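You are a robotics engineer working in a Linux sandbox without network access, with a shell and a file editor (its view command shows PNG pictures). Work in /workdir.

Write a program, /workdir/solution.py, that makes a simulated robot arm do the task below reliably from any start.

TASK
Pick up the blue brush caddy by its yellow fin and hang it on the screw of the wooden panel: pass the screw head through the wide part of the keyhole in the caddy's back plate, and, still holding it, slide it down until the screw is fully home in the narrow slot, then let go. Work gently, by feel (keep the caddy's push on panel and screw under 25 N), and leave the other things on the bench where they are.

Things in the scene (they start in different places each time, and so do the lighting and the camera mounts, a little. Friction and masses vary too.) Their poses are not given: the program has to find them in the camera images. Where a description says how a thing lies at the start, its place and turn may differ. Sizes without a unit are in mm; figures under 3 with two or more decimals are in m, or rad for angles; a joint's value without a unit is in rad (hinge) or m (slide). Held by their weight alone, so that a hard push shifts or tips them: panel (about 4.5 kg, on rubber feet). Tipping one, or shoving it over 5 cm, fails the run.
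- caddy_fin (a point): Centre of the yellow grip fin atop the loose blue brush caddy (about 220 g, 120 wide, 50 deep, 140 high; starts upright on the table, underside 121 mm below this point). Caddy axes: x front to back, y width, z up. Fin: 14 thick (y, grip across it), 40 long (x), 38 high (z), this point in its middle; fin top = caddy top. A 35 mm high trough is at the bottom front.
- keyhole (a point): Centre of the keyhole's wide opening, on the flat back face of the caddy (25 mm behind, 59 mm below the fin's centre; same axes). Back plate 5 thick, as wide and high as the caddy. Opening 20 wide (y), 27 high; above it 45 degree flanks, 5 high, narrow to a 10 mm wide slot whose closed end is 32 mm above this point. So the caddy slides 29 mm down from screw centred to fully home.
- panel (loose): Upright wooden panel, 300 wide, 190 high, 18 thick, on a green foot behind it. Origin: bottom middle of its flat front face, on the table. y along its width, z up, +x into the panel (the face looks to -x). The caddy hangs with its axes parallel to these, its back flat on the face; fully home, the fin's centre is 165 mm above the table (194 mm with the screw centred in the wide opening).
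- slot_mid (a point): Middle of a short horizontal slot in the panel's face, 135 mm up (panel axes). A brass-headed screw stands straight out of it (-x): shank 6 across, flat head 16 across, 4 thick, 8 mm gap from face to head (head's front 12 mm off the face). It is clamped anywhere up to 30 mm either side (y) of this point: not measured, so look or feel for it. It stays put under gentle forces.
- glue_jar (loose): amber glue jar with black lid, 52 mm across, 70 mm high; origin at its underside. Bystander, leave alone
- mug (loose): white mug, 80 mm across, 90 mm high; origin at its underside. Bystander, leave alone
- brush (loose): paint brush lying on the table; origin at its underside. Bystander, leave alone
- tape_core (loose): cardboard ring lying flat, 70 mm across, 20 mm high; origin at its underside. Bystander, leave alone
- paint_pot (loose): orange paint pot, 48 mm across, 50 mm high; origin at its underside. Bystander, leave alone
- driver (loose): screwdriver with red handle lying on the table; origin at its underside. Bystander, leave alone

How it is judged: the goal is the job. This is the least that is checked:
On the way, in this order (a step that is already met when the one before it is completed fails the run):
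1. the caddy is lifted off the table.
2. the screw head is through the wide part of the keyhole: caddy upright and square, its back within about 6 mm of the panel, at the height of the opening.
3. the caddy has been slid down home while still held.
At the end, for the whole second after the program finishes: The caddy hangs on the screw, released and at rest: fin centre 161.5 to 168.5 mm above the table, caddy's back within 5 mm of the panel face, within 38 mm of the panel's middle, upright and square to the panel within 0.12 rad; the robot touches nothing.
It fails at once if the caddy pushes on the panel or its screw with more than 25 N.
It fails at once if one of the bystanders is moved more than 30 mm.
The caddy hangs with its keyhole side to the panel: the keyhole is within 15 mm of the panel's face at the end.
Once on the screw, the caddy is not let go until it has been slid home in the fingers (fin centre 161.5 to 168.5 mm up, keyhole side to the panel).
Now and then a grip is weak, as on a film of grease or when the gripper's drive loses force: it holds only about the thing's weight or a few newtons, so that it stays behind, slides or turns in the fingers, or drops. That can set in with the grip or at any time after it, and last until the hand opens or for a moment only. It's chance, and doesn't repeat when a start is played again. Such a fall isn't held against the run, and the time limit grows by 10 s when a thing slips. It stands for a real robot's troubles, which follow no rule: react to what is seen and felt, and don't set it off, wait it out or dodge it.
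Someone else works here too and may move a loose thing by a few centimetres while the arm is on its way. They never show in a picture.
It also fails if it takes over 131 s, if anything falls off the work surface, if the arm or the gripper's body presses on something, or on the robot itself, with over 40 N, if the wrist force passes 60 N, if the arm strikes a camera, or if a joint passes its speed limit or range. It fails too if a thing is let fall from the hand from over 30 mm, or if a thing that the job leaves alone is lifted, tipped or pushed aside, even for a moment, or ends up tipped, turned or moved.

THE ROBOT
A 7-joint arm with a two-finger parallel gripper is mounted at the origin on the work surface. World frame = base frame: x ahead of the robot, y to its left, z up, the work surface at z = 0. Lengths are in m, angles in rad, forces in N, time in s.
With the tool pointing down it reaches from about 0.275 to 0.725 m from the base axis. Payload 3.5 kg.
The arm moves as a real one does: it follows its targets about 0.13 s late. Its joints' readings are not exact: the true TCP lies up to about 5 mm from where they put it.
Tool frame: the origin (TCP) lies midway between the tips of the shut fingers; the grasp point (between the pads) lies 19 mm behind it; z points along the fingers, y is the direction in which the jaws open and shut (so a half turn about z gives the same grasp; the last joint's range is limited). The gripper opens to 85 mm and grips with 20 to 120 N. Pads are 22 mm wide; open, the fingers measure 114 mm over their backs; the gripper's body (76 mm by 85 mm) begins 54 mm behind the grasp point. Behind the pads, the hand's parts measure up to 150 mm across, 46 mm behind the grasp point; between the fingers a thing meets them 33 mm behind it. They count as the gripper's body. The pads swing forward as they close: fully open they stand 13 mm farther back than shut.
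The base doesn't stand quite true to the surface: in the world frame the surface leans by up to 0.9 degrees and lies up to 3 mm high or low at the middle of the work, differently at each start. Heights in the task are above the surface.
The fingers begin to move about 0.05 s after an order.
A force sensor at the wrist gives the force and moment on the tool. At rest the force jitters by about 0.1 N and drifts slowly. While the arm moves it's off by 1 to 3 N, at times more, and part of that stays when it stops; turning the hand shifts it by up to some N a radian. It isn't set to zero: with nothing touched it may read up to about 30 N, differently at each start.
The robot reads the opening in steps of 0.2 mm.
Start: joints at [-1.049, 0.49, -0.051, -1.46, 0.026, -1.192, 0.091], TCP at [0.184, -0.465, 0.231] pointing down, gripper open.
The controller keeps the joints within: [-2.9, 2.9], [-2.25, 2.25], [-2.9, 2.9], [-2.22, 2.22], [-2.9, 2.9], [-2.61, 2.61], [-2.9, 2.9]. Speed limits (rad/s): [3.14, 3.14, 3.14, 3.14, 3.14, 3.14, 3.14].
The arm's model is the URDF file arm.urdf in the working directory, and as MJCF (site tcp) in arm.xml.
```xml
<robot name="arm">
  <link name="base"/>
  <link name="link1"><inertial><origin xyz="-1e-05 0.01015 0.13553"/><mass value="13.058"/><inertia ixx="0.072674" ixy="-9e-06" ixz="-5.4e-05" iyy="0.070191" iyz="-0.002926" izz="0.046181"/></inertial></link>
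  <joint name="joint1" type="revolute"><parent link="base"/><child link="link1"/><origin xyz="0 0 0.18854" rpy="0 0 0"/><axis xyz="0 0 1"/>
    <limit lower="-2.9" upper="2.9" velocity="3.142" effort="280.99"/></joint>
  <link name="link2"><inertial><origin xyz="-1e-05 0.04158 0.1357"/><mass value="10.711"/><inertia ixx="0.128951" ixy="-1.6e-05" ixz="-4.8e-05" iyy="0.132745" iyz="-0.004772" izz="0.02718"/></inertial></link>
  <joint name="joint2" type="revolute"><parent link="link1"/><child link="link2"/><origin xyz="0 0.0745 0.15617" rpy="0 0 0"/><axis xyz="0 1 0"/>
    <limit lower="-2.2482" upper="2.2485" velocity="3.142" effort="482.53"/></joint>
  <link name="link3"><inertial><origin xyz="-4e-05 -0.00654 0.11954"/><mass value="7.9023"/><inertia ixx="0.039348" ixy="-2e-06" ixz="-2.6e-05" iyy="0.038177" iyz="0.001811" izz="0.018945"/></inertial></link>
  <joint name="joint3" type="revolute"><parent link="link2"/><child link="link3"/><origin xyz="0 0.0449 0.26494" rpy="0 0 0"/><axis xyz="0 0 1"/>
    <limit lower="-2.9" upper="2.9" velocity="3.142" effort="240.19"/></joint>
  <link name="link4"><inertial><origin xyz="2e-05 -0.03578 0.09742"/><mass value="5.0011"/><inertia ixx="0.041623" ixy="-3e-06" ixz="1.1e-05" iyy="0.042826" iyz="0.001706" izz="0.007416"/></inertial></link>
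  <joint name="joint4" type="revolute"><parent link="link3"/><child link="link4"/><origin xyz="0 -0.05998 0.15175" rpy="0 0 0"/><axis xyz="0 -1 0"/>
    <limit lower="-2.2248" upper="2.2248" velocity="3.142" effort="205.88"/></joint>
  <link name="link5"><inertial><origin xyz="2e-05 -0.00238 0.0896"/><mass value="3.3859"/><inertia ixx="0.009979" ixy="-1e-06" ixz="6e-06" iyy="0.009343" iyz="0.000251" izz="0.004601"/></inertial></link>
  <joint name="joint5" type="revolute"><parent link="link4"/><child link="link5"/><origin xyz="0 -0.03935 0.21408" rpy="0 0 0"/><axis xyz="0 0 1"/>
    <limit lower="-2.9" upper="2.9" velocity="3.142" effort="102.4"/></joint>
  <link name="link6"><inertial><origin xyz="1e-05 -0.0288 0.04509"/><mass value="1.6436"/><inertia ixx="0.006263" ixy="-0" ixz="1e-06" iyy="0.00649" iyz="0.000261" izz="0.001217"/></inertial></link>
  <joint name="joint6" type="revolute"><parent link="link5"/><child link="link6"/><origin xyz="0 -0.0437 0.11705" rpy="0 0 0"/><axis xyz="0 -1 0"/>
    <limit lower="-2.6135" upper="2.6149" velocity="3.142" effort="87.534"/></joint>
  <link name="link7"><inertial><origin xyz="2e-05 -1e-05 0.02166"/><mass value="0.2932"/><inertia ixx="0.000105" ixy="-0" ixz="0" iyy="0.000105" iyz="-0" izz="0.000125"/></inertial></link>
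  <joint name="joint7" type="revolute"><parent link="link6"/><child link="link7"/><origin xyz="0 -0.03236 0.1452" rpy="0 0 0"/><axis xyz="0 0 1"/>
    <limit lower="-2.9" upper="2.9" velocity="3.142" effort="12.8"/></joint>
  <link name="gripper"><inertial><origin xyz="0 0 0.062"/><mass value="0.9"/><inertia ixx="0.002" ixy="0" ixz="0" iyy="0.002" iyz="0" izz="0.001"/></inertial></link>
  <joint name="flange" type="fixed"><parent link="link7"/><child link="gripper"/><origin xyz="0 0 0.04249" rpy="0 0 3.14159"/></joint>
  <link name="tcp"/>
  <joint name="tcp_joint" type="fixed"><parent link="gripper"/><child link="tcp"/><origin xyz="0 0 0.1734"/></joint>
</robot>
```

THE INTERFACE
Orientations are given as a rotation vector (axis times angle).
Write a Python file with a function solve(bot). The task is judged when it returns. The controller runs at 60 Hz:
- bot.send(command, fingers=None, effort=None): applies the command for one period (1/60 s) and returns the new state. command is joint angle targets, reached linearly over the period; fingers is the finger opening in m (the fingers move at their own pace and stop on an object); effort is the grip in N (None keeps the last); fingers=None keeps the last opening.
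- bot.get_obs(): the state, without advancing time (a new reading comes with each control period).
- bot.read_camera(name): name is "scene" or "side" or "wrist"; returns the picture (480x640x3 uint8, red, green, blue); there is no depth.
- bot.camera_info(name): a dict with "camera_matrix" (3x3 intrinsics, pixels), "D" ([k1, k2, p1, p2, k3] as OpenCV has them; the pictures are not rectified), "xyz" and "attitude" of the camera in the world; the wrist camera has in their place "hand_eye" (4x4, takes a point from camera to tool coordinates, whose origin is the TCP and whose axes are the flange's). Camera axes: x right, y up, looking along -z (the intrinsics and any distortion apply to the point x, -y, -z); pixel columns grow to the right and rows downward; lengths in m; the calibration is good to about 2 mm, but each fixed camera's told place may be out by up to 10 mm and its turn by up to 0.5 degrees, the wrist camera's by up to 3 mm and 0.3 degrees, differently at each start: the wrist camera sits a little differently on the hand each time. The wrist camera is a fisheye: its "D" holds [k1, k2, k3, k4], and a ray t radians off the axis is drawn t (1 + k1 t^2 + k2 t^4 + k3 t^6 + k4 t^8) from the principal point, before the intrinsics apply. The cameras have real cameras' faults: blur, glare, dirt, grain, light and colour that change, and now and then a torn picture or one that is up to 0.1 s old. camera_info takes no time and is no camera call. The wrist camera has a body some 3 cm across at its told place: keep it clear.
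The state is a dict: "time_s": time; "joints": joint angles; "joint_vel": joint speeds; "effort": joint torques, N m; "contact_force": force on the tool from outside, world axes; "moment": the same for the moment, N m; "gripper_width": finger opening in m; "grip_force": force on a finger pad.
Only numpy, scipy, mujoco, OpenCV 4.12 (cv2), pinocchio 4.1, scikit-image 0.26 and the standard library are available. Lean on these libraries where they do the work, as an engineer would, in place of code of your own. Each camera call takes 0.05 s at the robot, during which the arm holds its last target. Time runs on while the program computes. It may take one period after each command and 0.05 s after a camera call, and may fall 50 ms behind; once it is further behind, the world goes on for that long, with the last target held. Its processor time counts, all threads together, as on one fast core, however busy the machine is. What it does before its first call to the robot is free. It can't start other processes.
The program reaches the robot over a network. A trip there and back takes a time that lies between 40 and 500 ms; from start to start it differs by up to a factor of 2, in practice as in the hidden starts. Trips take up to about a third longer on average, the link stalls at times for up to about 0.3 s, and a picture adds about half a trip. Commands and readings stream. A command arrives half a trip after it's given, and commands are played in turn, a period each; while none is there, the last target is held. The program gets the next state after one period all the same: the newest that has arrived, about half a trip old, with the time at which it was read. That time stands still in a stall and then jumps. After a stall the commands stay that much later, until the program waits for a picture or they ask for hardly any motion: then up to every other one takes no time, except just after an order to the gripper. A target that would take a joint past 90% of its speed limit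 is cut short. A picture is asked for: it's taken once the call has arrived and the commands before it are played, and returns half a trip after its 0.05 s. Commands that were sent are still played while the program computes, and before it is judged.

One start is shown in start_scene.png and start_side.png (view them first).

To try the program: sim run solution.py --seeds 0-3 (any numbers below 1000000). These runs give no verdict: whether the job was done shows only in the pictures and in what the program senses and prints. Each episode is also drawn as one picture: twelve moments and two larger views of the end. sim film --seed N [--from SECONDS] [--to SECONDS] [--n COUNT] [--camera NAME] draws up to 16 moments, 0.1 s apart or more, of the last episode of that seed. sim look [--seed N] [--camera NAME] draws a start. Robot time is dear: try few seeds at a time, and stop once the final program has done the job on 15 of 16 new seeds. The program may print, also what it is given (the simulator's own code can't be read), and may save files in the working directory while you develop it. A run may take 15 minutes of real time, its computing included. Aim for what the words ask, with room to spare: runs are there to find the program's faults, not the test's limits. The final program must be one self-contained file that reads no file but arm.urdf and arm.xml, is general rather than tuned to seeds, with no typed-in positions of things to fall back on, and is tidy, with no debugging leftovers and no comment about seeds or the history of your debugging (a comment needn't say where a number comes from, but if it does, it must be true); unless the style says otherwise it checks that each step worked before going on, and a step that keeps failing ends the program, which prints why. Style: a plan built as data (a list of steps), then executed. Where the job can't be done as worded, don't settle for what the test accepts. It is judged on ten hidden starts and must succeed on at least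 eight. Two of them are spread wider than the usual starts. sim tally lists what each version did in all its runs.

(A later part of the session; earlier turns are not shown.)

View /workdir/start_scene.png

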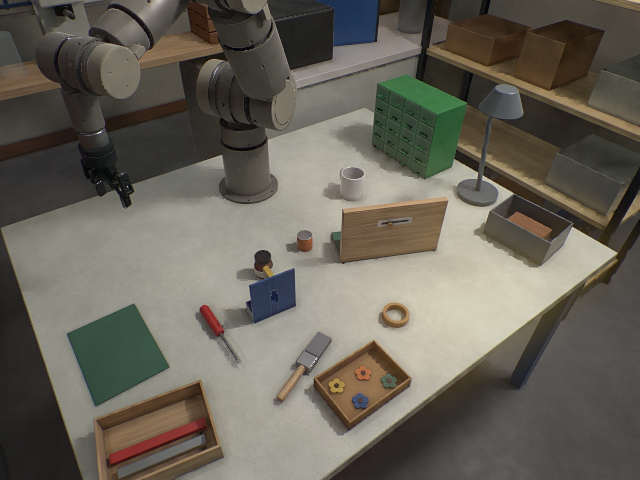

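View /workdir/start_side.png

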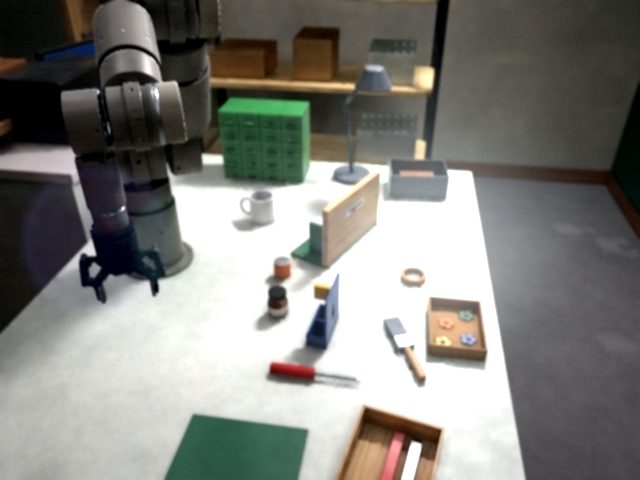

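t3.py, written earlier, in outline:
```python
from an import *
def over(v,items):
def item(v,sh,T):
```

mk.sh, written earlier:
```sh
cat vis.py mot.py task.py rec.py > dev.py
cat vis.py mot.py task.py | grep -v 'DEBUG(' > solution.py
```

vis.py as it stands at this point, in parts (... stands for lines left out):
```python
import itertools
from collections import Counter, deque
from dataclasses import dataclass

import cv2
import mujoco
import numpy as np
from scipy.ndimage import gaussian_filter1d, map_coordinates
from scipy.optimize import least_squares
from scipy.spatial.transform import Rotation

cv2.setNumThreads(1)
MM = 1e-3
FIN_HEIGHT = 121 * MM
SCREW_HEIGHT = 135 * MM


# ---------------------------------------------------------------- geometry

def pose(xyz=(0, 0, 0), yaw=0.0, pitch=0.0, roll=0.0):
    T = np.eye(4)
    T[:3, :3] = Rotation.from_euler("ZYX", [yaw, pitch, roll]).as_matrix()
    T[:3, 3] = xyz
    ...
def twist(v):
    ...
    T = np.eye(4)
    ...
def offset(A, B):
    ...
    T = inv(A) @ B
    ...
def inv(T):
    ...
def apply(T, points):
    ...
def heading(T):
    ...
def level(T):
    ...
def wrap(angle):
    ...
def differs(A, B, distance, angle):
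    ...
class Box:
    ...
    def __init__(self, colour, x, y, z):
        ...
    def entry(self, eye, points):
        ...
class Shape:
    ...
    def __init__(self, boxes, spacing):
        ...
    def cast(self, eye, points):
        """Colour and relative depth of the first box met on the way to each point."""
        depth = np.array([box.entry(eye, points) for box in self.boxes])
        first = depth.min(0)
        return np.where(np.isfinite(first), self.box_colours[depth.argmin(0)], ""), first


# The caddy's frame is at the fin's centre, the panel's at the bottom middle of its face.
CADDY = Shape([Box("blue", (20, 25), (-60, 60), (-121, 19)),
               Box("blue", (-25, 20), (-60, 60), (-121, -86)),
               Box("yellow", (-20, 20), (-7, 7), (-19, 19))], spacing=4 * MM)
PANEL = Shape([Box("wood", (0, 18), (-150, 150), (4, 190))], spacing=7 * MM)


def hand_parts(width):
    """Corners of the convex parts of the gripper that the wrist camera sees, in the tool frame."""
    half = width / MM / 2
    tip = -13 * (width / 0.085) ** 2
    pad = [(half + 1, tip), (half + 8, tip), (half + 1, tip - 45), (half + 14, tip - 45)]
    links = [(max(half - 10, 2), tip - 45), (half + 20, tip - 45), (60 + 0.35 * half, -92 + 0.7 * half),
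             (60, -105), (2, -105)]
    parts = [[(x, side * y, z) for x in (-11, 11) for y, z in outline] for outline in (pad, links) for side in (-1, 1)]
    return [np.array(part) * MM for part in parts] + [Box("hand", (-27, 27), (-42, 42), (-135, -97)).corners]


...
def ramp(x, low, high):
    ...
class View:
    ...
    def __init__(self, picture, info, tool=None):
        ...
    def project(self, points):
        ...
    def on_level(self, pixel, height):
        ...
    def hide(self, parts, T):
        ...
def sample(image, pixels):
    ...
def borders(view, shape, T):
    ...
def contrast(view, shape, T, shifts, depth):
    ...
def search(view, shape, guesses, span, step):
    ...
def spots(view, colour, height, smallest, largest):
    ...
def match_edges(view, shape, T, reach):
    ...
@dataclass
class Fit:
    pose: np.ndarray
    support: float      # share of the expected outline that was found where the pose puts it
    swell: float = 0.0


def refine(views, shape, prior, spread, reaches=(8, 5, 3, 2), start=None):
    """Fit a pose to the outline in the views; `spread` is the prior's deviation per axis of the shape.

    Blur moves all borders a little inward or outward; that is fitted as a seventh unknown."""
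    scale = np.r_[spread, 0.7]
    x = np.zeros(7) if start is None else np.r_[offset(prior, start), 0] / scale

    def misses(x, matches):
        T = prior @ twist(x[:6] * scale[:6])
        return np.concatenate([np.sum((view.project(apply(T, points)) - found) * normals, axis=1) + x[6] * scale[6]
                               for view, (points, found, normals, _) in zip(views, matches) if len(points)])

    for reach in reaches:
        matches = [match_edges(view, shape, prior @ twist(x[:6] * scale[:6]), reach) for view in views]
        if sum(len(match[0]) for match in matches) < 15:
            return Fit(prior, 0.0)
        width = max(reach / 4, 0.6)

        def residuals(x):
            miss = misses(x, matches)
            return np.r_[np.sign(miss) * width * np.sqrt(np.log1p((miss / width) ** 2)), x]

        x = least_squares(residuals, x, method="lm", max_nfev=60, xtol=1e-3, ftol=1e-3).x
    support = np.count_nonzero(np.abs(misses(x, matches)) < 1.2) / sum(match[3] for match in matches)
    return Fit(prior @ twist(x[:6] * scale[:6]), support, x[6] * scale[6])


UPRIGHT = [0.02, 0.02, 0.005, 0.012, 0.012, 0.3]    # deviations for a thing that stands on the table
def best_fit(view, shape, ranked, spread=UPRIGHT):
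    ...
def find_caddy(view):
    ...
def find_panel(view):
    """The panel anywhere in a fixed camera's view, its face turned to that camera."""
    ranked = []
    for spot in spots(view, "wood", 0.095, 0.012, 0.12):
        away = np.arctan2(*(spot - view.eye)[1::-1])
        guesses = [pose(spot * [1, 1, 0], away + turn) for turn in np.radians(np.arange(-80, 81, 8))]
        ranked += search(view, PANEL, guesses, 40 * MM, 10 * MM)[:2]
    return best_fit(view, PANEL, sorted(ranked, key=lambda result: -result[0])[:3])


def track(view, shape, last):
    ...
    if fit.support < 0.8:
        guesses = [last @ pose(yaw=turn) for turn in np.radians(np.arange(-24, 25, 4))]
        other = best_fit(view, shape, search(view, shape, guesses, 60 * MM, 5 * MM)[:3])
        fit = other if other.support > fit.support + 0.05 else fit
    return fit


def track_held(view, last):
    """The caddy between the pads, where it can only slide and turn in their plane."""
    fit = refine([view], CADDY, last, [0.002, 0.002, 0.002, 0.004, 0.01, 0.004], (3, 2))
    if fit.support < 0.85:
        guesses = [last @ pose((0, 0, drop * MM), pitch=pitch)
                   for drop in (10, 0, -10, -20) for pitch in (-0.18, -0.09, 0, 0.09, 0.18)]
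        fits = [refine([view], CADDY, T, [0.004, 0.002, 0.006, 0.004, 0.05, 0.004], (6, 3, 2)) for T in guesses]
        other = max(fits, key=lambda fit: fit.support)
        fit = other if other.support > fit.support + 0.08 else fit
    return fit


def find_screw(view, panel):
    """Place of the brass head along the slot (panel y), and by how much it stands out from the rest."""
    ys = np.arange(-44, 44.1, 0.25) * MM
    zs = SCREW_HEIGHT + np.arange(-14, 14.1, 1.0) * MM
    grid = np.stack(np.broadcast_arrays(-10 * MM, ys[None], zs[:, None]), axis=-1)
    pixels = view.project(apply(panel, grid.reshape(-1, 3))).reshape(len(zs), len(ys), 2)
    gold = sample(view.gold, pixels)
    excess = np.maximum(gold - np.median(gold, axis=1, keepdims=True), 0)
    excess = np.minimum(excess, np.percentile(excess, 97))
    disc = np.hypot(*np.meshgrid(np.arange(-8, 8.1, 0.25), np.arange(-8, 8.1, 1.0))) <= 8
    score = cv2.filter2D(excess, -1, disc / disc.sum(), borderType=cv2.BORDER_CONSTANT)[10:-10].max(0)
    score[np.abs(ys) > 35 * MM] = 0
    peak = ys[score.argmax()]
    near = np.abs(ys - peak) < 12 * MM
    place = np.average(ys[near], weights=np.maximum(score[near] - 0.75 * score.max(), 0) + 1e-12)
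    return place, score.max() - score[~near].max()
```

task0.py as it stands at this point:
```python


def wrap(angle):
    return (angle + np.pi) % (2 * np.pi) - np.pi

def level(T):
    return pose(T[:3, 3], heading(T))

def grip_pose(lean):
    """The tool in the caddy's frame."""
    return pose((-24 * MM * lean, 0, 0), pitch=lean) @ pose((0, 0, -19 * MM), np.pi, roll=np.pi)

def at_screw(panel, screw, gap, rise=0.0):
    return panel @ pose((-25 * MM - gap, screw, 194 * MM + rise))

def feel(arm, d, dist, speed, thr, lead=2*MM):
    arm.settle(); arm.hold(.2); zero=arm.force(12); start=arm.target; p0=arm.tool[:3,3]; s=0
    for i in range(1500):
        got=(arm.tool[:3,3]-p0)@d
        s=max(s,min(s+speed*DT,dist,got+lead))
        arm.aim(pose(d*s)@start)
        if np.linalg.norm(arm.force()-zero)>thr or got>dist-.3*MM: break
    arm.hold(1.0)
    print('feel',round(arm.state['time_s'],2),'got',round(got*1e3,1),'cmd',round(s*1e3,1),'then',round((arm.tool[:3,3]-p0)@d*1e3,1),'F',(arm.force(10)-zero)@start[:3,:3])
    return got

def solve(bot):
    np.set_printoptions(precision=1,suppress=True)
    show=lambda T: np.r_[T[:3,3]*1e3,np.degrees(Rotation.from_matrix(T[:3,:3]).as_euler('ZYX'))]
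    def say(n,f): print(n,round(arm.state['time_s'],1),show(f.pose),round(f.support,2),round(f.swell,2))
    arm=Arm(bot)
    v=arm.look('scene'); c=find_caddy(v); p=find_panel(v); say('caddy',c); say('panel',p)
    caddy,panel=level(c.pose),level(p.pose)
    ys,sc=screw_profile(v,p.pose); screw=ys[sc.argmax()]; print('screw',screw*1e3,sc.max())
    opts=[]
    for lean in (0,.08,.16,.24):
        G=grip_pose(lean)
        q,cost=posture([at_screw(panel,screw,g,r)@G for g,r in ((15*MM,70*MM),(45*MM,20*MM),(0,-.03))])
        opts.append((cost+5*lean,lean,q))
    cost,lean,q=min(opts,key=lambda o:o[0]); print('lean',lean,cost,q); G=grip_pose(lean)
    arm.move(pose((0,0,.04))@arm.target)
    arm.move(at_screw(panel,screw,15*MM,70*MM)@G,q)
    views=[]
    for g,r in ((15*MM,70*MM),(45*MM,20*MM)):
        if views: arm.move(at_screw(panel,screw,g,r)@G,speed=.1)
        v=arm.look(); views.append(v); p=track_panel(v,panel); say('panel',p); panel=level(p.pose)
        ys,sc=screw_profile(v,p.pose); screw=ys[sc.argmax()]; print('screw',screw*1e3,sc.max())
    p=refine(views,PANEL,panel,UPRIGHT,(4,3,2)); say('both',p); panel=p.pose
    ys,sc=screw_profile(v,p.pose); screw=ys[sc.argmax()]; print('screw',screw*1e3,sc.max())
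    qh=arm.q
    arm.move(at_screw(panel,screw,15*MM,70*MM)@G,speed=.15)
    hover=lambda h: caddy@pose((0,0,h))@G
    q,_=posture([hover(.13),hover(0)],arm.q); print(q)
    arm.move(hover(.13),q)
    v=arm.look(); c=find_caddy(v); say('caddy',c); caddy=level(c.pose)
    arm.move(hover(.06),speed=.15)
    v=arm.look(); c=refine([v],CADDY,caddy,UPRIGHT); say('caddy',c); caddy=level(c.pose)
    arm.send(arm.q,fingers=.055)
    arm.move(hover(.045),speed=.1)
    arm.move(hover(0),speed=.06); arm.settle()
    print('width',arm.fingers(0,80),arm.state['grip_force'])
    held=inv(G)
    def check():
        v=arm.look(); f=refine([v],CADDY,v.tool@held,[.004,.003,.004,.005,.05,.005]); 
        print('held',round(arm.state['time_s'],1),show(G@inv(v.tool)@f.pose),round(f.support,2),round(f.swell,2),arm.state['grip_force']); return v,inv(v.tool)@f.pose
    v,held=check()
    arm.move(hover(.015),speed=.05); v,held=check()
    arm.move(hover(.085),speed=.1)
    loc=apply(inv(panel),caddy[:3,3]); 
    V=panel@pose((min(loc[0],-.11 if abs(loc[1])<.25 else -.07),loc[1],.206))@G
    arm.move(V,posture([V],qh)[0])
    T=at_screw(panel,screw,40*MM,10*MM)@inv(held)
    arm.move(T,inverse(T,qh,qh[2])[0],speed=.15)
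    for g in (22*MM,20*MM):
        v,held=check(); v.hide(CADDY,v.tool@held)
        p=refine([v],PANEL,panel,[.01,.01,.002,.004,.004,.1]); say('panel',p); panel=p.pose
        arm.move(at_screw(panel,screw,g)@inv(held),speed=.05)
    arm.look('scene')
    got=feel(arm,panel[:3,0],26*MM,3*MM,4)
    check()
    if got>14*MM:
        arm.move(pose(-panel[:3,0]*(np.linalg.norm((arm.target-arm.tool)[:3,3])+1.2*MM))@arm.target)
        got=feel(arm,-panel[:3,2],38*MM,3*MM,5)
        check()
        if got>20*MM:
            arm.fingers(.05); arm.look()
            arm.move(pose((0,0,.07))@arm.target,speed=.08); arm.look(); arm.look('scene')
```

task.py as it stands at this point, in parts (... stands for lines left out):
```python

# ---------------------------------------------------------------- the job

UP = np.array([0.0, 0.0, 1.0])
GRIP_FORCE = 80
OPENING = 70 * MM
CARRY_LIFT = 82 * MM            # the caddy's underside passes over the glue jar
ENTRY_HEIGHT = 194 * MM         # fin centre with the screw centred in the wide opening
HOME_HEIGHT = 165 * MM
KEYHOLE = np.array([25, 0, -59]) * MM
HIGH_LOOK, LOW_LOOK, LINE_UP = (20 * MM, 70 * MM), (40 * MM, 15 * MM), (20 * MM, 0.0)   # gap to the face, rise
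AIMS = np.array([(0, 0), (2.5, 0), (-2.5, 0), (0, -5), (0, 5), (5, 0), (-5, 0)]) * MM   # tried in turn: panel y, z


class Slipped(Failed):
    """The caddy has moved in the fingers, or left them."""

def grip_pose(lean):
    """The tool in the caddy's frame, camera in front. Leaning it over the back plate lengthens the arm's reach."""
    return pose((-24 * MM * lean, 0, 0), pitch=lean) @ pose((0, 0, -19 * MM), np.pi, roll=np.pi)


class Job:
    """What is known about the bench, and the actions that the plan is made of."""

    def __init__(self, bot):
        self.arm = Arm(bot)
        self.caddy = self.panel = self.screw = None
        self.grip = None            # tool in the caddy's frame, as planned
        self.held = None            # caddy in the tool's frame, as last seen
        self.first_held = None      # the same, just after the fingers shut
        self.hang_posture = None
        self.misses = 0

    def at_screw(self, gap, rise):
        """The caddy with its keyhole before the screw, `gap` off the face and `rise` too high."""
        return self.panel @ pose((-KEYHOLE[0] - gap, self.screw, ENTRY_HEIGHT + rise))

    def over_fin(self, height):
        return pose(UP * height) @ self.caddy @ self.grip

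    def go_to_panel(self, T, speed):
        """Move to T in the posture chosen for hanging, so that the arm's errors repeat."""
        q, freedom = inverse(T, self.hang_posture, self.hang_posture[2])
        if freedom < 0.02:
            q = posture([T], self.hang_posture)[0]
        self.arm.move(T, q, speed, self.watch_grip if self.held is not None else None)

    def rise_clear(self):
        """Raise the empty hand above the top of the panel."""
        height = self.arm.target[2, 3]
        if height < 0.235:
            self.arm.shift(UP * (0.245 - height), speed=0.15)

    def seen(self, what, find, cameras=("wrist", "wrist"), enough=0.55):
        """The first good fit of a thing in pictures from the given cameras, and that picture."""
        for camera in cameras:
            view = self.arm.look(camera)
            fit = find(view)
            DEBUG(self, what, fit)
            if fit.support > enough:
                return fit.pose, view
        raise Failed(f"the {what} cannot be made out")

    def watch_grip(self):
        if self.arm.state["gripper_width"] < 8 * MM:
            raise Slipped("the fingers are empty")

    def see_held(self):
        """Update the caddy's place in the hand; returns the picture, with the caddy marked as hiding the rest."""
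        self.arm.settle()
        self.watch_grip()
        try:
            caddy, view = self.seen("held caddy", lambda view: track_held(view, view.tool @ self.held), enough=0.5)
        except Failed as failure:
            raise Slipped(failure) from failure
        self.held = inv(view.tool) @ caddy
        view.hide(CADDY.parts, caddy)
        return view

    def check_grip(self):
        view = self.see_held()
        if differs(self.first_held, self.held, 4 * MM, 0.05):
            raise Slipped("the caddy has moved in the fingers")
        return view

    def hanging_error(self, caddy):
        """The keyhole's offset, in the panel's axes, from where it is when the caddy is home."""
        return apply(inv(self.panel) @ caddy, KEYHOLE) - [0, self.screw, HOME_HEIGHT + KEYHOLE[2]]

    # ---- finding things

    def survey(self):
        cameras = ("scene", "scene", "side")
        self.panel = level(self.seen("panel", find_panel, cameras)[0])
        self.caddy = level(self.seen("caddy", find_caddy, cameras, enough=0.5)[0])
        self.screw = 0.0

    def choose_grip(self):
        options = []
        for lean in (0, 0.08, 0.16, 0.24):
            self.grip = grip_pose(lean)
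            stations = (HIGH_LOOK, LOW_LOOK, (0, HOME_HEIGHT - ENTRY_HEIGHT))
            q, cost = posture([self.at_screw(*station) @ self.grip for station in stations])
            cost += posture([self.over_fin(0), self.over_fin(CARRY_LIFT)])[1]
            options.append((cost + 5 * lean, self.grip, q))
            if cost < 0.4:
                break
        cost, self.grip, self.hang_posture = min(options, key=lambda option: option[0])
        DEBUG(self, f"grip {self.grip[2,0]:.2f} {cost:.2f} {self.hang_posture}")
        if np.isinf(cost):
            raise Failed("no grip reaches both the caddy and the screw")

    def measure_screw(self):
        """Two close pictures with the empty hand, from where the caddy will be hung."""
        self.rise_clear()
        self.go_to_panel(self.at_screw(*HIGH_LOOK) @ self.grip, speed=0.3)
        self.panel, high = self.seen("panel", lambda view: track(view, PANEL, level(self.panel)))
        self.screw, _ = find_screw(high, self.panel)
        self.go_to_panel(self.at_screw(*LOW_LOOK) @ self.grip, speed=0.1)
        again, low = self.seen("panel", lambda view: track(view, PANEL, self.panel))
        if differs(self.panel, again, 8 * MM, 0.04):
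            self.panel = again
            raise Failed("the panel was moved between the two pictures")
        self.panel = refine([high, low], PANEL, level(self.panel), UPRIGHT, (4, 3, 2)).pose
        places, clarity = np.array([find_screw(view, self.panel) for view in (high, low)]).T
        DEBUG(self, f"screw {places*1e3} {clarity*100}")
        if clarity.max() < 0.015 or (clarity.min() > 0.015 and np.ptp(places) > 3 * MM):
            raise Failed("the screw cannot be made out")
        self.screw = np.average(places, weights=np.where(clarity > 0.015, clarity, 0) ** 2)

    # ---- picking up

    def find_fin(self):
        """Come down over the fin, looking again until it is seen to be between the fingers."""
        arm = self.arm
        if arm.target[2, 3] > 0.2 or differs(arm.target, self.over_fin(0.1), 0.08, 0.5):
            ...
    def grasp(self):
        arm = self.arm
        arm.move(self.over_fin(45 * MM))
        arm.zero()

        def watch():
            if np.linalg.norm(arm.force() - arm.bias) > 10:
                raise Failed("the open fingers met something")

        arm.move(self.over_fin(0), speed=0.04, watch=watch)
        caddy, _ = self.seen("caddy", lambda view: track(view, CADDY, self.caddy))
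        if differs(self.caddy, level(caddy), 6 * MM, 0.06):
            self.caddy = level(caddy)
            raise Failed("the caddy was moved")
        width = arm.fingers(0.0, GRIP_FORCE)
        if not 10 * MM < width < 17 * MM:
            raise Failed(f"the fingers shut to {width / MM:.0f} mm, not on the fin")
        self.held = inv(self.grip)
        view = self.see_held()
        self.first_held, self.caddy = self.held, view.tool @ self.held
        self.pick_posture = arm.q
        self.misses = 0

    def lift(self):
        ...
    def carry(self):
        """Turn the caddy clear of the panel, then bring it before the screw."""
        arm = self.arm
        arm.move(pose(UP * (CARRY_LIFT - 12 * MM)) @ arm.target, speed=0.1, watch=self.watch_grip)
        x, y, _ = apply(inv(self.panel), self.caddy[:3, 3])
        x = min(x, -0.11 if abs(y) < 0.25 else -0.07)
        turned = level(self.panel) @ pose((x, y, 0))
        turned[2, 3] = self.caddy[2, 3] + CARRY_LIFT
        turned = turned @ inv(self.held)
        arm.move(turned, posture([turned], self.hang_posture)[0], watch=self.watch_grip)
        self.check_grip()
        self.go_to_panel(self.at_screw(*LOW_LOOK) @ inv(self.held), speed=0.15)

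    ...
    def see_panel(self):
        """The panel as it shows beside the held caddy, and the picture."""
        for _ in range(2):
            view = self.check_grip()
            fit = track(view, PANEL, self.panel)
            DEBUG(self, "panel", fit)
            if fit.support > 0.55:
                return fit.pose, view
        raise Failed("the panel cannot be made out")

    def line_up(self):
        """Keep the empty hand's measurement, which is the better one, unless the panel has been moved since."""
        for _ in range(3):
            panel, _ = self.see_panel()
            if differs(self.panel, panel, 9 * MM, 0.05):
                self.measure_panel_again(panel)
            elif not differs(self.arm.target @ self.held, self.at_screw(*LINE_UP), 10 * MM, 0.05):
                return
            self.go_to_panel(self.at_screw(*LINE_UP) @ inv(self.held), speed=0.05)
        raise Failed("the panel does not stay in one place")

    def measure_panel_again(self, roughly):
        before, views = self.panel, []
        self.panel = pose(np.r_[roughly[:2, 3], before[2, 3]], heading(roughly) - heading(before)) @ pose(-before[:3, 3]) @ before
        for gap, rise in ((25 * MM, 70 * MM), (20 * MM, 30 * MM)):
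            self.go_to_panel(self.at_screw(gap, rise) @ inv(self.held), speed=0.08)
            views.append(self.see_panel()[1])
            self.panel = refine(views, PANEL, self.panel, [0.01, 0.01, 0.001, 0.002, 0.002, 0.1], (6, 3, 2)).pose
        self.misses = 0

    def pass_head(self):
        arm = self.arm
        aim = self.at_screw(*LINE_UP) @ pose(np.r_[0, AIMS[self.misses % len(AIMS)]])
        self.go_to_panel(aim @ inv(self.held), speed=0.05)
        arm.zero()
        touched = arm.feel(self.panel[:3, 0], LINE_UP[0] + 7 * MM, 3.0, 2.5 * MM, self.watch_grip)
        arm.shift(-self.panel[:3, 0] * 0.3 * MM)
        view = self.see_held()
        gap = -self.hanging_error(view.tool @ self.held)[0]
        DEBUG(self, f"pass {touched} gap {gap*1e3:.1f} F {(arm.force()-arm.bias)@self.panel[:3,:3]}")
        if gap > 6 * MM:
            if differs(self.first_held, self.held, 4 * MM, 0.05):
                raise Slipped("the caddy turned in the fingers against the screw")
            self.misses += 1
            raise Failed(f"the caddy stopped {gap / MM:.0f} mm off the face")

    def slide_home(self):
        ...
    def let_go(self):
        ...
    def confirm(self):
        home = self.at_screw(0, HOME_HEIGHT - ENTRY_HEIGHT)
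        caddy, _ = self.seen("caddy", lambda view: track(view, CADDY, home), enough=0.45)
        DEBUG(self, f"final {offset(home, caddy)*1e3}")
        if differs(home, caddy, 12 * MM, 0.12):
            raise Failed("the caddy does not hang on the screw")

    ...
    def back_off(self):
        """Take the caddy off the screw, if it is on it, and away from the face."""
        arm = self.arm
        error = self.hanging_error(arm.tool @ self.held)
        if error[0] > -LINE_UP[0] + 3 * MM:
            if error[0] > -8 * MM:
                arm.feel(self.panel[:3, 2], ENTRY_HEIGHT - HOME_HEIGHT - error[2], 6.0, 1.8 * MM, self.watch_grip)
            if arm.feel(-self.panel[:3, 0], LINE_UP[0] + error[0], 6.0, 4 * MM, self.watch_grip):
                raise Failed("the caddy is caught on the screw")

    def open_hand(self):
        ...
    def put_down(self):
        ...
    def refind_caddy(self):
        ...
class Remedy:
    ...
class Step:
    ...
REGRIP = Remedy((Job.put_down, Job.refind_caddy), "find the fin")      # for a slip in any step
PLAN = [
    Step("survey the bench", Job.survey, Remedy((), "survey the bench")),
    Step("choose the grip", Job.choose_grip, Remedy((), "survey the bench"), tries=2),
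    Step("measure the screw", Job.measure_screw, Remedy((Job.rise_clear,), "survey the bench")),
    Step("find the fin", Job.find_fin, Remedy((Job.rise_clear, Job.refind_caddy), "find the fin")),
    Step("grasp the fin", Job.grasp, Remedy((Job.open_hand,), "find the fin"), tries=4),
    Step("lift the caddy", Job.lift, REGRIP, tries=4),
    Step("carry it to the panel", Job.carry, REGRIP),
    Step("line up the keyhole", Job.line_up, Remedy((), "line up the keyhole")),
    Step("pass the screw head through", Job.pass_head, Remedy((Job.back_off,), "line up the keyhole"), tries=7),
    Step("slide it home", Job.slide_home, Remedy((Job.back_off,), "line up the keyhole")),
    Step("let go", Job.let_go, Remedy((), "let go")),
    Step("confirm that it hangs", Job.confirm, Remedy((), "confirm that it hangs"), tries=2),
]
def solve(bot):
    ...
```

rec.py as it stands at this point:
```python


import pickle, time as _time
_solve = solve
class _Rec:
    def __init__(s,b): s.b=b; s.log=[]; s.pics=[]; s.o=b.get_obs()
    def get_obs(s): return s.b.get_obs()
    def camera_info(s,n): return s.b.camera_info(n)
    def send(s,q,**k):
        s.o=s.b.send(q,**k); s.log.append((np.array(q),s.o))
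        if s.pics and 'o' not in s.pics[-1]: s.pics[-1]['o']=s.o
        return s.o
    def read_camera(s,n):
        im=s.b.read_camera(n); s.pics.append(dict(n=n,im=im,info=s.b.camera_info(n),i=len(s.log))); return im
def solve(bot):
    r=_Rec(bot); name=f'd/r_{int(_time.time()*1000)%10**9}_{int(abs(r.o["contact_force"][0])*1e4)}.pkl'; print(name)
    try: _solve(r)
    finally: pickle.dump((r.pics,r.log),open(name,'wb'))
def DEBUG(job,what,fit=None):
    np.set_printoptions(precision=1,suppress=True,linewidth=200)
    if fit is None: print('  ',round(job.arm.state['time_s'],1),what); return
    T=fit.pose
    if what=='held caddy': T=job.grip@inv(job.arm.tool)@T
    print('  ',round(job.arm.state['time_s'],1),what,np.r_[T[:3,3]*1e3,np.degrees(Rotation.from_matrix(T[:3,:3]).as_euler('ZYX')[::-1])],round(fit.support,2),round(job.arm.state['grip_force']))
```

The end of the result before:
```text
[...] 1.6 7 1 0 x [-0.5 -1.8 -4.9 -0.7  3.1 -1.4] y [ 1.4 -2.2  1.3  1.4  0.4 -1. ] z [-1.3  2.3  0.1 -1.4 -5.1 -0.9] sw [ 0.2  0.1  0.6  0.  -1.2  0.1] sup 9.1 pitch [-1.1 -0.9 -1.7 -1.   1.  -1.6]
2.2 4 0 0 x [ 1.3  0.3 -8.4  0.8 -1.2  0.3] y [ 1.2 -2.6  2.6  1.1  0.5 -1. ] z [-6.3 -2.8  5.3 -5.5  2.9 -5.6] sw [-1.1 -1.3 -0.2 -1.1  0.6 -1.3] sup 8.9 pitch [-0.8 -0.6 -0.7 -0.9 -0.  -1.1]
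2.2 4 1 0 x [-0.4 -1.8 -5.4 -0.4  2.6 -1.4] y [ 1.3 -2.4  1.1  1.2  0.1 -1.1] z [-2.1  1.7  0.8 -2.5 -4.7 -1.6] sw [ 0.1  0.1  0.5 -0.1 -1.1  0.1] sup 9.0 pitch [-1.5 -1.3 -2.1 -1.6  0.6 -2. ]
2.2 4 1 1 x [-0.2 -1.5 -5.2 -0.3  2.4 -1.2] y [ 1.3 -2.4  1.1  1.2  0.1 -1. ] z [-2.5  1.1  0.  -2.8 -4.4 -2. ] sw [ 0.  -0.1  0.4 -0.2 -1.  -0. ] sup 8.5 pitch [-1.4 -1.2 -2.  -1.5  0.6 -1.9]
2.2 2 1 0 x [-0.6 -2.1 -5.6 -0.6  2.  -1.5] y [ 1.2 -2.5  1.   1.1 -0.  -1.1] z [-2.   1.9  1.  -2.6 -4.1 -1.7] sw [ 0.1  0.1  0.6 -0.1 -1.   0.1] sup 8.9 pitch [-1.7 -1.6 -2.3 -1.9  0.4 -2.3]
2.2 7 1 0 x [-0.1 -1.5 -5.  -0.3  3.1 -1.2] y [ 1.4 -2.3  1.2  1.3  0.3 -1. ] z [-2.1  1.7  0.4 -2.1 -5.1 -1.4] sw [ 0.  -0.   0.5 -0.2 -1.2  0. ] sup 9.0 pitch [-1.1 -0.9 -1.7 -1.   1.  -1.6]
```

```bash
cd /workdir; python - <<'E'
s=open('vis.py').read()
s+='''

def fit_plate(views, panel, screw):
    """Correct the panel's pose by the slotted steel plate, which is sharp and right beside the screw.

    A blurred drawing of plate and slot, with free colours, is matched to the pictures. Returns the
    pose and the share of the pictures' contrast that the drawing explains."""
    y, z = np.meshgrid(np.arange(-64, 64.1, 1.0) * MM, np.arange(-24, 24.1, 1.5) * MM)
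    grid = np.stack([0 * y, y, z], axis=-1).reshape(-1, 3)
    centre = panel @ pose((0, 0, SCREW_HEIGHT))
    patches = []
    for view in views:
        pixels = view.project(apply(centre, grid)).reshape(*y.shape, 2)
        use = (sample(view.clear, pixels) > 0) & (np.abs(y - screw) > 11 * MM)
        pixel_size = np.array([1.0 * MM / np.linalg.norm(np.diff(pixels, axis=1), axis=2).mean(),
                               1.5 * MM / np.linalg.norm(np.diff(pixels, axis=0), axis=2).mean()])
        if use.mean() > 0.25:
            patches.append((apply(inv(centre), view.eye), grid[use.ravel()], sample(view.rgb, pixels)[use], pixel_size))
    if not patches:
        return panel, 0.0

    def misfit(x, sizes=(PLATE_SIZE, SLOT_SIZE)):
        back, misses = inv(pose(x[:3] * MM, x[3] * 0.01)), []
        for eye, points, colours, pixel_size in patches:
            eye, points = apply(back, eye), apply(back, points)
            on_face = (eye + (points - eye) * (eye[0] / (eye[0] - points[:, :1])))[:, 1:]
            blur = np.exp(x[4]) * pixel_size
            drawn = [np.prod(ndtr((on_face + size / 2) / blur) - ndtr((on_face - size / 2) / blur), axis=1) for size in sizes]
            basis = np.column_stack([np.ones(len(points)), on_face, *drawn])
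            misses.append((colours - basis @ np.linalg.lstsq(basis, colours, rcond=None)[0]).ravel() / colours.mean())
        return np.concatenate(misses)

    starts = [np.array([0, 0, rise, 0, 0.7]) for rise in np.arange(-12.0, 13, 3)]
    start = min(starts, key=lambda x: np.sum(misfit(x) ** 2))
    x = least_squares(lambda x: np.r_[misfit(x), 0.02 * x], start, method="lm", xtol=1e-3, ftol=1e-4).x
    explained = 1 - np.sum(misfit(x) ** 2) / np.sum(misfit(x, ()) ** 2)
    return centre @ pose(x[:3] * MM, x[3] * 0.01) @ pose((0, 0, -SCREW_HEIGHT)), explained
'''
s=s.replace("SCREW_HEIGHT = 135 * MM\n","SCREW_HEIGHT = 135 * MM\nPLATE_SIZE, SLOT_SIZE = np.array([100, 24]) * MM, np.array([80, 8]) * MM\n").replace("from scipy.spatial.transform import Rotation\n","from scipy.spatial.transform import Rotation\nfrom scipy.special import ndtr\n").replace(", map_coordinates","")
open('vis.py','w').write(s)
t=open('t5.py').read()
t=t[:t.index('def mkg')]+'''
import time
for L,Hh,l,h in ((100,24,80,8),(100,24,78,7),(100,22,80,7),(100,24,80,6),(98,24,78,8)):
  dev.PLATE_SIZE=np.array([L,Hh])*MM; dev.SLOT_SIZE=np.array([l,h])*MM; print(L,Hh,l,h)
  for f,W,P0,home in runs:
    V=[mk(p) for p in W]; a=track(V[0],PANEL,level(P0)); P=refine(V,PANEL,level(a.pose),UPRIGHT,(4,3,2)).pose; P1=P; t=time.process_time()
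    for i in range(2): P,ex=fit_plate(V,P,find_screw(V[1],P)[0])
    t=time.process_time()-t
    sc=[find_screw(v,P)[0] for v in V]
    e=apply(inv(P)@home,KEYHOLE)-[0,sc[1],.106]
    print('  ',e*1e3,round(ex,3),'dyaw',show(inv(P1)@P)[5].round(2),'yaw err',show(inv(P)@home)[5].round(1),np.array(sc)*1e3,round(t,2),'single',[(apply(inv(fit_plate([v],P,sc[1])[0])@home,KEYHOLE)*1e3-[0,sc[1]*1e3,106]).round(1) for v in V])
'''
open('t5.py','w').write(t)
E
sh mk.sh; OMP_NUM_THREADS=1 python t5.py
```

```text
100 24 80 8
   [ 0.2  1.2 -2.5] 0.966 dyaw 0.41 yaw err -0.8 [-26. -26.] 0.15 single [array([ 0.8,  1.2, -4. ]), array([-2.6,  2. ,  1.7])]
   [-1.5 -2.2  2.2] 0.811 dyaw -0.42 yaw err 1.1 [6.3 5.8] 0.16 single [array([-0.6, -2.6, -0.2]), array([-1.1, -2.1,  1.7])]
   [-2.5  1.4 -3.4] 0.674 dyaw 0.42 yaw err -0.9 [-10.8 -11.2] 0.1 single [array([-2.6,  1.4, -3.3]), array([-2.5,  1.4, -3.4])]
   [-0.4  1.5 -1.5] 0.968 dyaw -0.21 yaw err 0.2 [22.3 22.3] 0.17 single [array([ 0.2,  1.3, -2.7]), array([-0.1,  1.4, -2. ])]
   [-0.1  0.3 -1.5] 0.789 dyaw -0.07 yaw err -0.2 [-12.1 -12. ] 0.15 single [array([-0.2,  0.8, -1.3]), array([-1.8,  0.4,  0.9])]
   [-0.6 -0.9 -1.5] 0.963 dyaw 0.09 yaw err -0.1 [29.  29.6] 0.13 single [array([ 0.3, -0.8, -3.3]), array([-0.5, -1.1, -1.7])]
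100 24 78 7
   [ 0.3  1.2 -2.7] 0.963 dyaw 0.41 yaw err -0.8 [-25.9 -25.9] 0.12 single [array([ 1.3,  1.1, -5.3]), array([-1.3,  1.8, -0.2])]
   [-1.3 -2.2  1.8] 0.814 dyaw -0.44 yaw err 1.1 [6.3 5.8] 0.14 single [array([ 0. , -2.7, -1.8]), array([-0. , -2.3,  0. ])]
   [-2.   1.3 -5.1] 0.679 dyaw 0.42 yaw err -0.9 [-10.7 -11.2] 0.09 single [array([-2. ,  1.3, -4.9]), array([-2. ,  1.3, -5.1])]
   [ 0.1  1.4 -2.3] 0.971 dyaw -0.21 yaw err 0.2 [22.2 22.3] 0.15 single [array([ 1. ,  1.2, -4.2]), array([ 0.9,  1.2, -3.4])]
   [-0.   0.3 -1.6] 0.797 dyaw -0.04 yaw err -0.3 [-11.8 -11.7] 0.15 single [array([ 0.6,  0.4, -3.3]), array([ 0.6,  0. , -2.5])]
   [-0.4 -0.9 -1.7] 0.965 dyaw 0.1 yaw err -0.1 [29.  29.7] 0.15 single [array([ 0.7, -0.9, -4.3]), array([ 0.2, -1.3, -2.5])]
100 22 80 7
   [ 0.2  1.2 -2.5] 0.961 dyaw 0.43 yaw err -0.8 [-26. -26.] 0.12 single [array([ 0.7,  1.2, -4.1]), array([  9. ,  -1.4, -15.8])]
   [-1.5 -2.2  2.2] 0.828 dyaw -0.42 yaw err 1.1 [6.3 5.8] 0.13 single [array([-0.6, -2.6, -0.4]), array([-0.8, -2.2,  1.1])]
   [-2.7  1.4 -3. ] 0.673 dyaw 0.41 yaw err -0.9 [-10.8 -11.2] 0.09 single [array([-2.7,  1.4, -3. ]), array([-2.7,  1.4, -3. ])]
   [-0.2  1.4 -1.9] 0.971 dyaw -0.19 yaw err 0.2 [22.3 22.3] 0.14 single [array([ 0.3,  1.3, -3.1]), array([ 0.3,  1.3, -2.6])]
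   [-0.1  0.3 -1.5] 0.795 dyaw -0.03 yaw err -0.3 [-12.1 -12. ] 0.14 single [array([-0.3,  0.8, -0.9]), array([ 0. , -0.1, -1.6])]
   [-0.5 -0.9 -1.6] 0.966 dyaw 0.13 yaw err -0.1 [29.  29.6] 0.13 single [array([ 0.3, -0.8, -3.3]), array([ 0. , -1.3, -2.3])]
100 24 80 6
   [ 0.2  1.2 -2.5] 0.968 dyaw 0.41 yaw err -0.8 [-26. -26.] 0.13 single [array([ 0.8,  1.2, -4. ]), array([ 0.5,  1.1, -2.9])]
   [-1.5 -2.2  2.1] 0.811 dyaw -0.42 yaw err 1.1 [6.3 5.8] 0.14 single [array([-0.6, -2.6, -0.2]), array([-0.9, -2.1,  1.4])]
   [-2.5  1.4 -3.5] 0.681 dyaw 0.43 yaw err -0.9 [-10.8 -11.2] 0.09 single [array([-2.5,  1.4, -3.4]), array([-2.5,  1.4, -3.5])]
   [-0.4  1.5 -1.7] 0.972 dyaw -0.2 yaw err 0.2 [22.3 22.3] 0.16 single [array([ 0.2,  1.3, -2.8]), array([ 0.1,  1.4, -2.3])]
   [-0.1  0.3 -1.4] 0.803 dyaw -0.05 yaw err -0.2 [-12.1 -11.9] 0.15 single [array([-0.2,  0.8, -1.2]), array([-1.2,  0.3,  0.2])]
   [-0.5 -0.9 -1.5] 0.967 dyaw 0.09 yaw err -0.1 [29.  29.6] 0.14 single [array([ 0.3, -0.8, -3.3]), array([-0.2, -1.2, -2. ])]
98 24 78 8
   [ 0.8  1.1 -3.5] 0.952 dyaw 0.37 yaw err -0.8 [-25.4 -25.5] 0.13 single [array([ 2.9,  0.8, -9.2]), array([-2.6,  2.5,  1.7])]
   [-0.8 -2.3  1.1] 0.791 dyaw -0.48 yaw err 1.2 [6.2 5.8] 0.14 single [array([ 1.4, -2.9, -5.3]), array([ 1.7, -2.6, -2.5])]
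   [-0.5  1.  -8.9] 0.682 dyaw 0.42 yaw err -0.9 [-10.5 -11.2] 0.1 single [array([-0.6,  1. , -8.8]), array([-0.5,  1. , -8.9])]
   [ 1.2  1.2 -4.1] 0.953 dyaw -0.25 yaw err 0.3 [21.8 22.1] 0.15 single [array([ 3. ,  1. , -7.9]), array([ 2.7,  0.8, -6. ])]
   [ 0.1  0.3 -1.8] 0.791 dyaw -0.07 yaw err -0.2 [-11.7 -11.6] 0.16 single [array([ 2. ,  0.2, -6.6]), array([ 0.7,  0.1, -2.6])]
   [ 0.1 -1.  -2.6] 0.945 dyaw 0.02 yaw err -0.0 [28.8 29.7] 0.15 single [array([ 2.5, -1.2, -8.3]), array([ 2.2, -2.1, -5.6])]
```

```bash
cd /workdir; python - <<'E'
def rep(s,a,b,n=1):
    assert s.count(a)>=1,a
    return s.replace(a,b)
s=open('vis.py').read()
s=rep(s,"the panel's at the bottom middle of its face.","the panel's on its face at the middle of the slot.")
s=rep(s,"(-150, 150), (4, 190))","(-150, 150), (-130, 55))")
s=rep(s,"np.array([80, 8])","np.array([80, 7])")
s=rep(s,'''    parts = [[(x, side * y, z) for x in (-11, 11) for y, z in outline] for outline in (pad, links) for side in (-1, 1)]
''','''    outlines = (pad, links) if width > 20 * MM else (links,)      # shut on the fin, the pads hide no border
    parts = [[(x, side * y, z) for x in (-11, 11) for y, z in outline] for outline in outlines for side in (-1, 1)]
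''')
s=rep(s,'''"wood", 0.095, 0.012, 0.12):''','''"wood", 0.095, 0.012, 0.12):''')
s=rep(s,"pose(spot * [1, 1, 0], away + turn)","pose((*spot[:2], SCREW_HEIGHT), away + turn)")
s=rep(s,"zs = SCREW_HEIGHT + np.arange","zs = np.arange")
s=rep(s,"    centre = panel @ pose((0, 0, SCREW_HEIGHT))\n","")
s=rep(s,"apply(centre, grid)","apply(panel, grid)"); s=rep(s,"inv(centre)","inv(panel)")
s=rep(s,"return centre @ pose(x[:3] * MM, x[3] * 0.01) @ pose((0, 0, -SCREW_HEIGHT)), explained","return panel @ pose(x[:3] * MM, x[3] * 0.01), explained")
s=rep(s,", start=None):","):"); s=rep(s,"np.zeros(7) if start is None else np.r_[offset(prior, start), 0] / scale","np.zeros(7)")
a=s.index('def track_held'); b=s.index('def find_screw')
s=s[:a]+'''def track_held(view, last, first):
    """The caddy between the pads, where it can only slide and turn in their plane.

    Its weight and a push on its back both swing its bottom forward, so that is the turn looked for;
    glare on the trough's front wall can mimic the opposite one."""
    fit = refine([view], CADDY, last, [0.001, 0.002, 0.002, 0.003, 0.005, 0.003], (3, 2))
    if fit.support < 0.8:
        guesses = [first @ pose((0, 0, drop * MM), pitch=pitch)
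                   for drop in (8, 0, -8, -16, -24) for pitch in (0, 0.07, 0.14, 0.21)]
        guesses.sort(key=lambda T: -contrast(view, CADDY, T, np.zeros((1, 3)), 3 * MM)[0])
        fits = [refine([view], CADDY, T, [0.002, 0.002, 0.006, 0.003, 0.04, 0.003], (6, 3, 2)) for T in guesses[:6]]
        better = [other for other in fits if other.support > fit.support + 0.08 and offset(first, other.pose)[4] > -0.025]
        fit = max(better, key=lambda other: other.support, default=fit)
    return fit


'''+s[b:]
open('vis.py','w').write(s)

s=open('task.py').read()
s=rep(s,'''ENTRY_HEIGHT = 194 * MM         # fin centre with the screw centred in the wide opening
HOME_HEIGHT = 165 * MM
''','''SLIDE = 29 * MM                 # from the screw centred in the wide opening to fully home
''')
s=rep(s,"(20 * MM, 70 * MM), (40 * MM, 15 * MM), (20 * MM, 0.0)","(10 * MM, 70 * MM), (40 * MM, 15 * MM), (20 * MM, 0.0)")
s=rep(s,"pose((-KEYHOLE[0] - gap, self.screw, ENTRY_HEIGHT + rise))","pose(np.array([-gap, self.screw, rise]) - KEYHOLE)")
s=rep(s,"HOME_HEIGHT - ENTRY_HEIGHT","-SLIDE"); s=rep(s,"ENTRY_HEIGHT - HOME_HEIGHT","SLIDE")
s=rep(s,"[0, self.screw, HOME_HEIGHT + KEYHOLE[2]]","[0, self.screw, -SLIDE]")
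s=rep(s,'''            caddy, view = self.seen("held caddy", lambda view: track_held(view, view.tool @ self.held), enough=0.5)
''','''            caddy, view = self.seen("held caddy", lambda view: track_held(
                view, view.tool @ self.held, view.tool @ self.first_held), enough=0.45)
''')
a=s.index('        self.panel, high ='); b=s.index('    # ---- picking up')
s=s[:a]+'''        panel, high = self.seen("panel", lambda view: track(view, PANEL, self.panel))
        self.panel = level(panel)
        self.screw, _ = find_screw(high, fit_plate([high], self.panel, 0.0)[0])
        gap, rise = LOW_LOOK
        self.go_to_panel(self.at_screw(gap - 60 * MM * self.grip[2, 0], rise) @ self.grip, speed=0.1)
        again, low = self.seen("panel", lambda view: track(view, PANEL, self.panel))
        if differs(self.panel, level(again), 12 * MM, 0.05):
            raise Failed("the panel was moved between the two pictures")
        self.panel = level(refine([high, low], PANEL, self.panel, UPRIGHT, (4, 3, 2)).pose)
        DEBUG(self, "outline", Fit(self.panel, 0))
        for _ in range(2):
            self.panel, explained = fit_plate([high, low], self.panel, find_screw(low, self.panel)[0])
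        DEBUG(self, "plate", Fit(self.panel, explained))
        places, clarity = np.array([find_screw(view, self.panel) for view in (high, low)]).T
        DEBUG(self, f"screw {places*1e3} {clarity*100}")
        clear = clarity > 0.015
        if explained < 0.45 or not clear.any() or np.ptp(places[clear]) > 3 * MM:
            raise Failed("the screw cannot be made out")
        self.screw = np.average(places[clear], weights=clarity[clear] ** 2)

'''+s[b:]
s=rep(s,'''        self.held = inv(self.grip)
        view = self.see_held()
        self.first_held, self.caddy = self.held, view.tool @ self.held
''','''        standing = inv(arm.tool) @ caddy
        self.held = inv(self.grip)
        self.held[:3, 3] = standing[0, 3], 0, standing[2, 3]
        self.first_held = self.held
        view = self.see_held()
        self.first_held, self.caddy = self.held, view.tool @ self.held
''')
a=s.index('    def measure_panel_again'); b=s.index('    def pass_head')
s=s[:a]+'''    def measure_panel_again(self, roughly):
        """The moved panel, from heights at which its top corners show beside the hand."""
        self.panel = pose((*roughly[:2, 3], self.panel[2, 3]), heading(roughly))
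        views = []
        for gap, rise in ((22 * MM, 60 * MM), (20 * MM, 25 * MM)):
            self.go_to_panel(self.at_screw(gap, rise) @ inv(self.held), speed=0.08)
            views.append(self.see_panel()[1])
            fit = refine(views, PANEL, self.panel, [0.01, 0.01, 0.0003, 0.01, 0.01, 0.1], (8, 5, 3, 2))
            self.panel = level(fit.pose)
        self.misses = 0

'''+s[b:]
s=rep(s,'''            if fit.support > 0.55:
                return fit.pose, view''','''            if fit.support > 0.55:
                return level(fit.pose), view''')
s=rep(s,'''            if differs(self.panel, panel, 9 * MM, 0.05):''','''            panel[2, 3] = self.panel[2, 3]
            DEBUG(self, "", hook=panel)
            if differs(self.panel, panel, 9 * MM, 0.05):''')
s=rep(s,"pose((*roughly[:2, 3], self.panel[2, 3]), heading(roughly))\n        views = []","roughly\n        views = []")
s=rep(s,"level(self.panel) @ pose((x, y, 0))","self.panel @ pose((x, y, 0))")
open('task.py','w').write(s)
s=open('rec.py').read()
s=rep(s,"fit=None):\n","""fit=None,hook=None):
    if hook is not None:
        if FORCE and not hasattr(job,'done'):
            job.done=1; P=job.panel; job.measure_panel_again(hook); print('   REMEASURE',offset(P,job.panel)*1e3,'first',offset(P,hook)*1e3); job.panel=P
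        return
""")+"FORCE=True\n"
open('rec.py','w').write(s)
E
sh mk.sh; cat > t6.py <<'E'
from t3 import *
import glob,time
for f in sys.argv[1:]:
    pics,log=load(f); print(f); first=None
    for k,p in enumerate(pics):
        if p['n']!='wrist' or 'o' not in p: continue
        if not .01<p['o']['gripper_width']<.017: first=None; continue
        v=mk(p); G=grip_pose(round(abs(v.tool[2,0])/.08)*.08) if first is None else G; t=time.process_time()
        if first is None: first=last=inv(v.tool)@track_held(v,v.tool@inv(G),v.tool@inv(G)).pose
        c=track_held(v,v.tool@last,v.tool@first); last=inv(v.tool)@c.pose; print('  ',k,show(G@last),round(c.support,2),round(time.process_time()-t,2))
E
OMP_NUM_THREADS=1 python t6.py d/r_*.pkl
```

```text
d/r_214539446_19045.pkl
   5 [-0.4  0.  -0.3 -0.1  0.6 -0. ] 0.83 0.02
   6 [-0.4  0.1 -0.  -0.1  0.4 -0.1] 0.83 0.01
   7 [-0.4  0.3  0.6 -0.2  0.5 -0.1] 0.69 0.13
   8 [-0.2  0.3  0.  -0.3  0.7 -0.1] 0.73 0.11
   10 [-0.8  0.6  0.6 -0.4  1.1 -0. ] 0.72 0.11
   11 [-0.4  0.8  0.6 -0.4  0.9  0.1] 0.73 0.11
d/r_214539460_3329.pkl
   5 [ 0.2 -0.  -2.8 -0.1  0.7 -0. ] 0.93 0.02
   6 [ 0.3  0.1 -2.7 -0.1  0.5 -0. ] 0.93 0.01
   7 [ 0.8  0.1 -2.3 -0.1  0.7 -0.1] 0.89 0.01
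   8 [ 1.   0.1 -2.6 -0.1  0.8 -0.1] 0.86 0.01
   10 [ 1.3 -0.1 -3.7 -0.1  1.2 -0.2] 0.81 0.01
   11 [ 1.5  0.1 -3.5 -0.   0.9 -0. ] 0.82 0.01
d/r_214769752_12390.pkl
   7 [-0.8 -2.  -1.1 -0.1  0.4  0.2] 0.69 0.24
   8 [-0.8 -2.1 -1.  -0.2  0.5  0.3] 0.72 0.11
   9 [ 0.  -1.7  0.1 -0.3  0.3  0.4] 0.59 0.13
   14 [-0.8 -2.  -1.1 -0.2  0.4  0.2] 0.69 0.24
   15 [-0.7 -2.  -1.1 -0.2  0.6  0.2] 0.73 0.11
   16 [-0.1 -1.9 -0.6 -0.3  0.3  0.3] 0.54 0.12
   21 [-1.  -2.1 -1.1 -0.1  0.3  0.3] 0.66 0.23
   22 [-0.9 -2.2 -1.  -0.2  0.4  0.3] 0.72 0.11
   23 [-2.2 -2.3  1.4 -0.  -0.9  0.3] 0.68 0.12
   24 [-2.7 -2.7 -0.3  0.1 -0.5  0.2] 0.58 0.13
   25 [-0.3 -1.7  2.7 -0.1 -1.2  0.3] 0.7 0.11
   26 [-0.4 -1.9  2.2 -0.1 -1.2  0.3] 0.65 0.12
   27 [-0.2 -1.4  1.7 -0.3 -1.3  0.4] 0.7 0.11
d/r_214769795_1928.pkl
   8 [-0.8 -1.5  0.2  0.1  0.3  0. ] 0.9 0.02
   9 [-0.9 -1.5  0.5  0.1  0.1 -0. ] 0.92 0.01
   10 [-0.8 -1.4  0.3  0.   0.1 -0. ] 0.81 0.01
   11 [-0.4 -1.4  0.1 -0.1  0.2 -0.1] 0.85 0.01
   12 [-0.2 -1.4 -0.2 -0.1  0.3 -0. ] 0.8 0.01
   13 [ 0.  -1.5 -0.8 -0.   0.6 -0. ] 0.76 0.11
   14 [ 0.3 -1.6 -1.  -0.   0.4  0. ] 0.78 0.11
d/r_214769808_23773.pkl
   7 [-0.7 -1.3  0.3 -0.4  0.2  0.3] 0.92 0.02
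   8 [-0.9 -1.2  0.6 -0.3  0.1  0.3] 0.92 0.01
   9 [-0.9 -1.3  0.9 -0.2  0.1  0.3] 0.92 0.01
   10 [-0.9 -1.2  1.  -0.2  0.2  0.3] 0.93 0.01
   11 [-0.9 -1.2  0.9 -0.2  0.2  0.3] 0.92 0.01
   12 [-0.9 -1.2  0.9 -0.1  0.2  0.4] 0.86 0.01
   13 [-0.8 -1.2  0.9 -0.1 -0.   0.4] 0.89 0.01
d/r_214769893_43862.pkl
   7 [-0.7  0.7 -0.1 -0.1  0.5  0. ] 0.93 0.02
   8 [-0.8  0.7  0.3 -0.2  0.5  0. ] 0.93 0.01
   9 [-0.5  0.8  0.4 -0.2  0.4 -0. ] 0.76 0.11
   10 [-0.2  0.7  0.6 -0.1  0.4  0. ] 0.71 0.11
   11 [-0.   0.7  0.7 -0.1  0.5  0. ] 0.69 0.11
   12 [ 0.1  0.7 -0.2 -0.2  0.5  0.1] 0.62 0.12
   13 [ 0.4  0.6 -0.8 -0.2  0.5  0.2] 0.54 0.13
```

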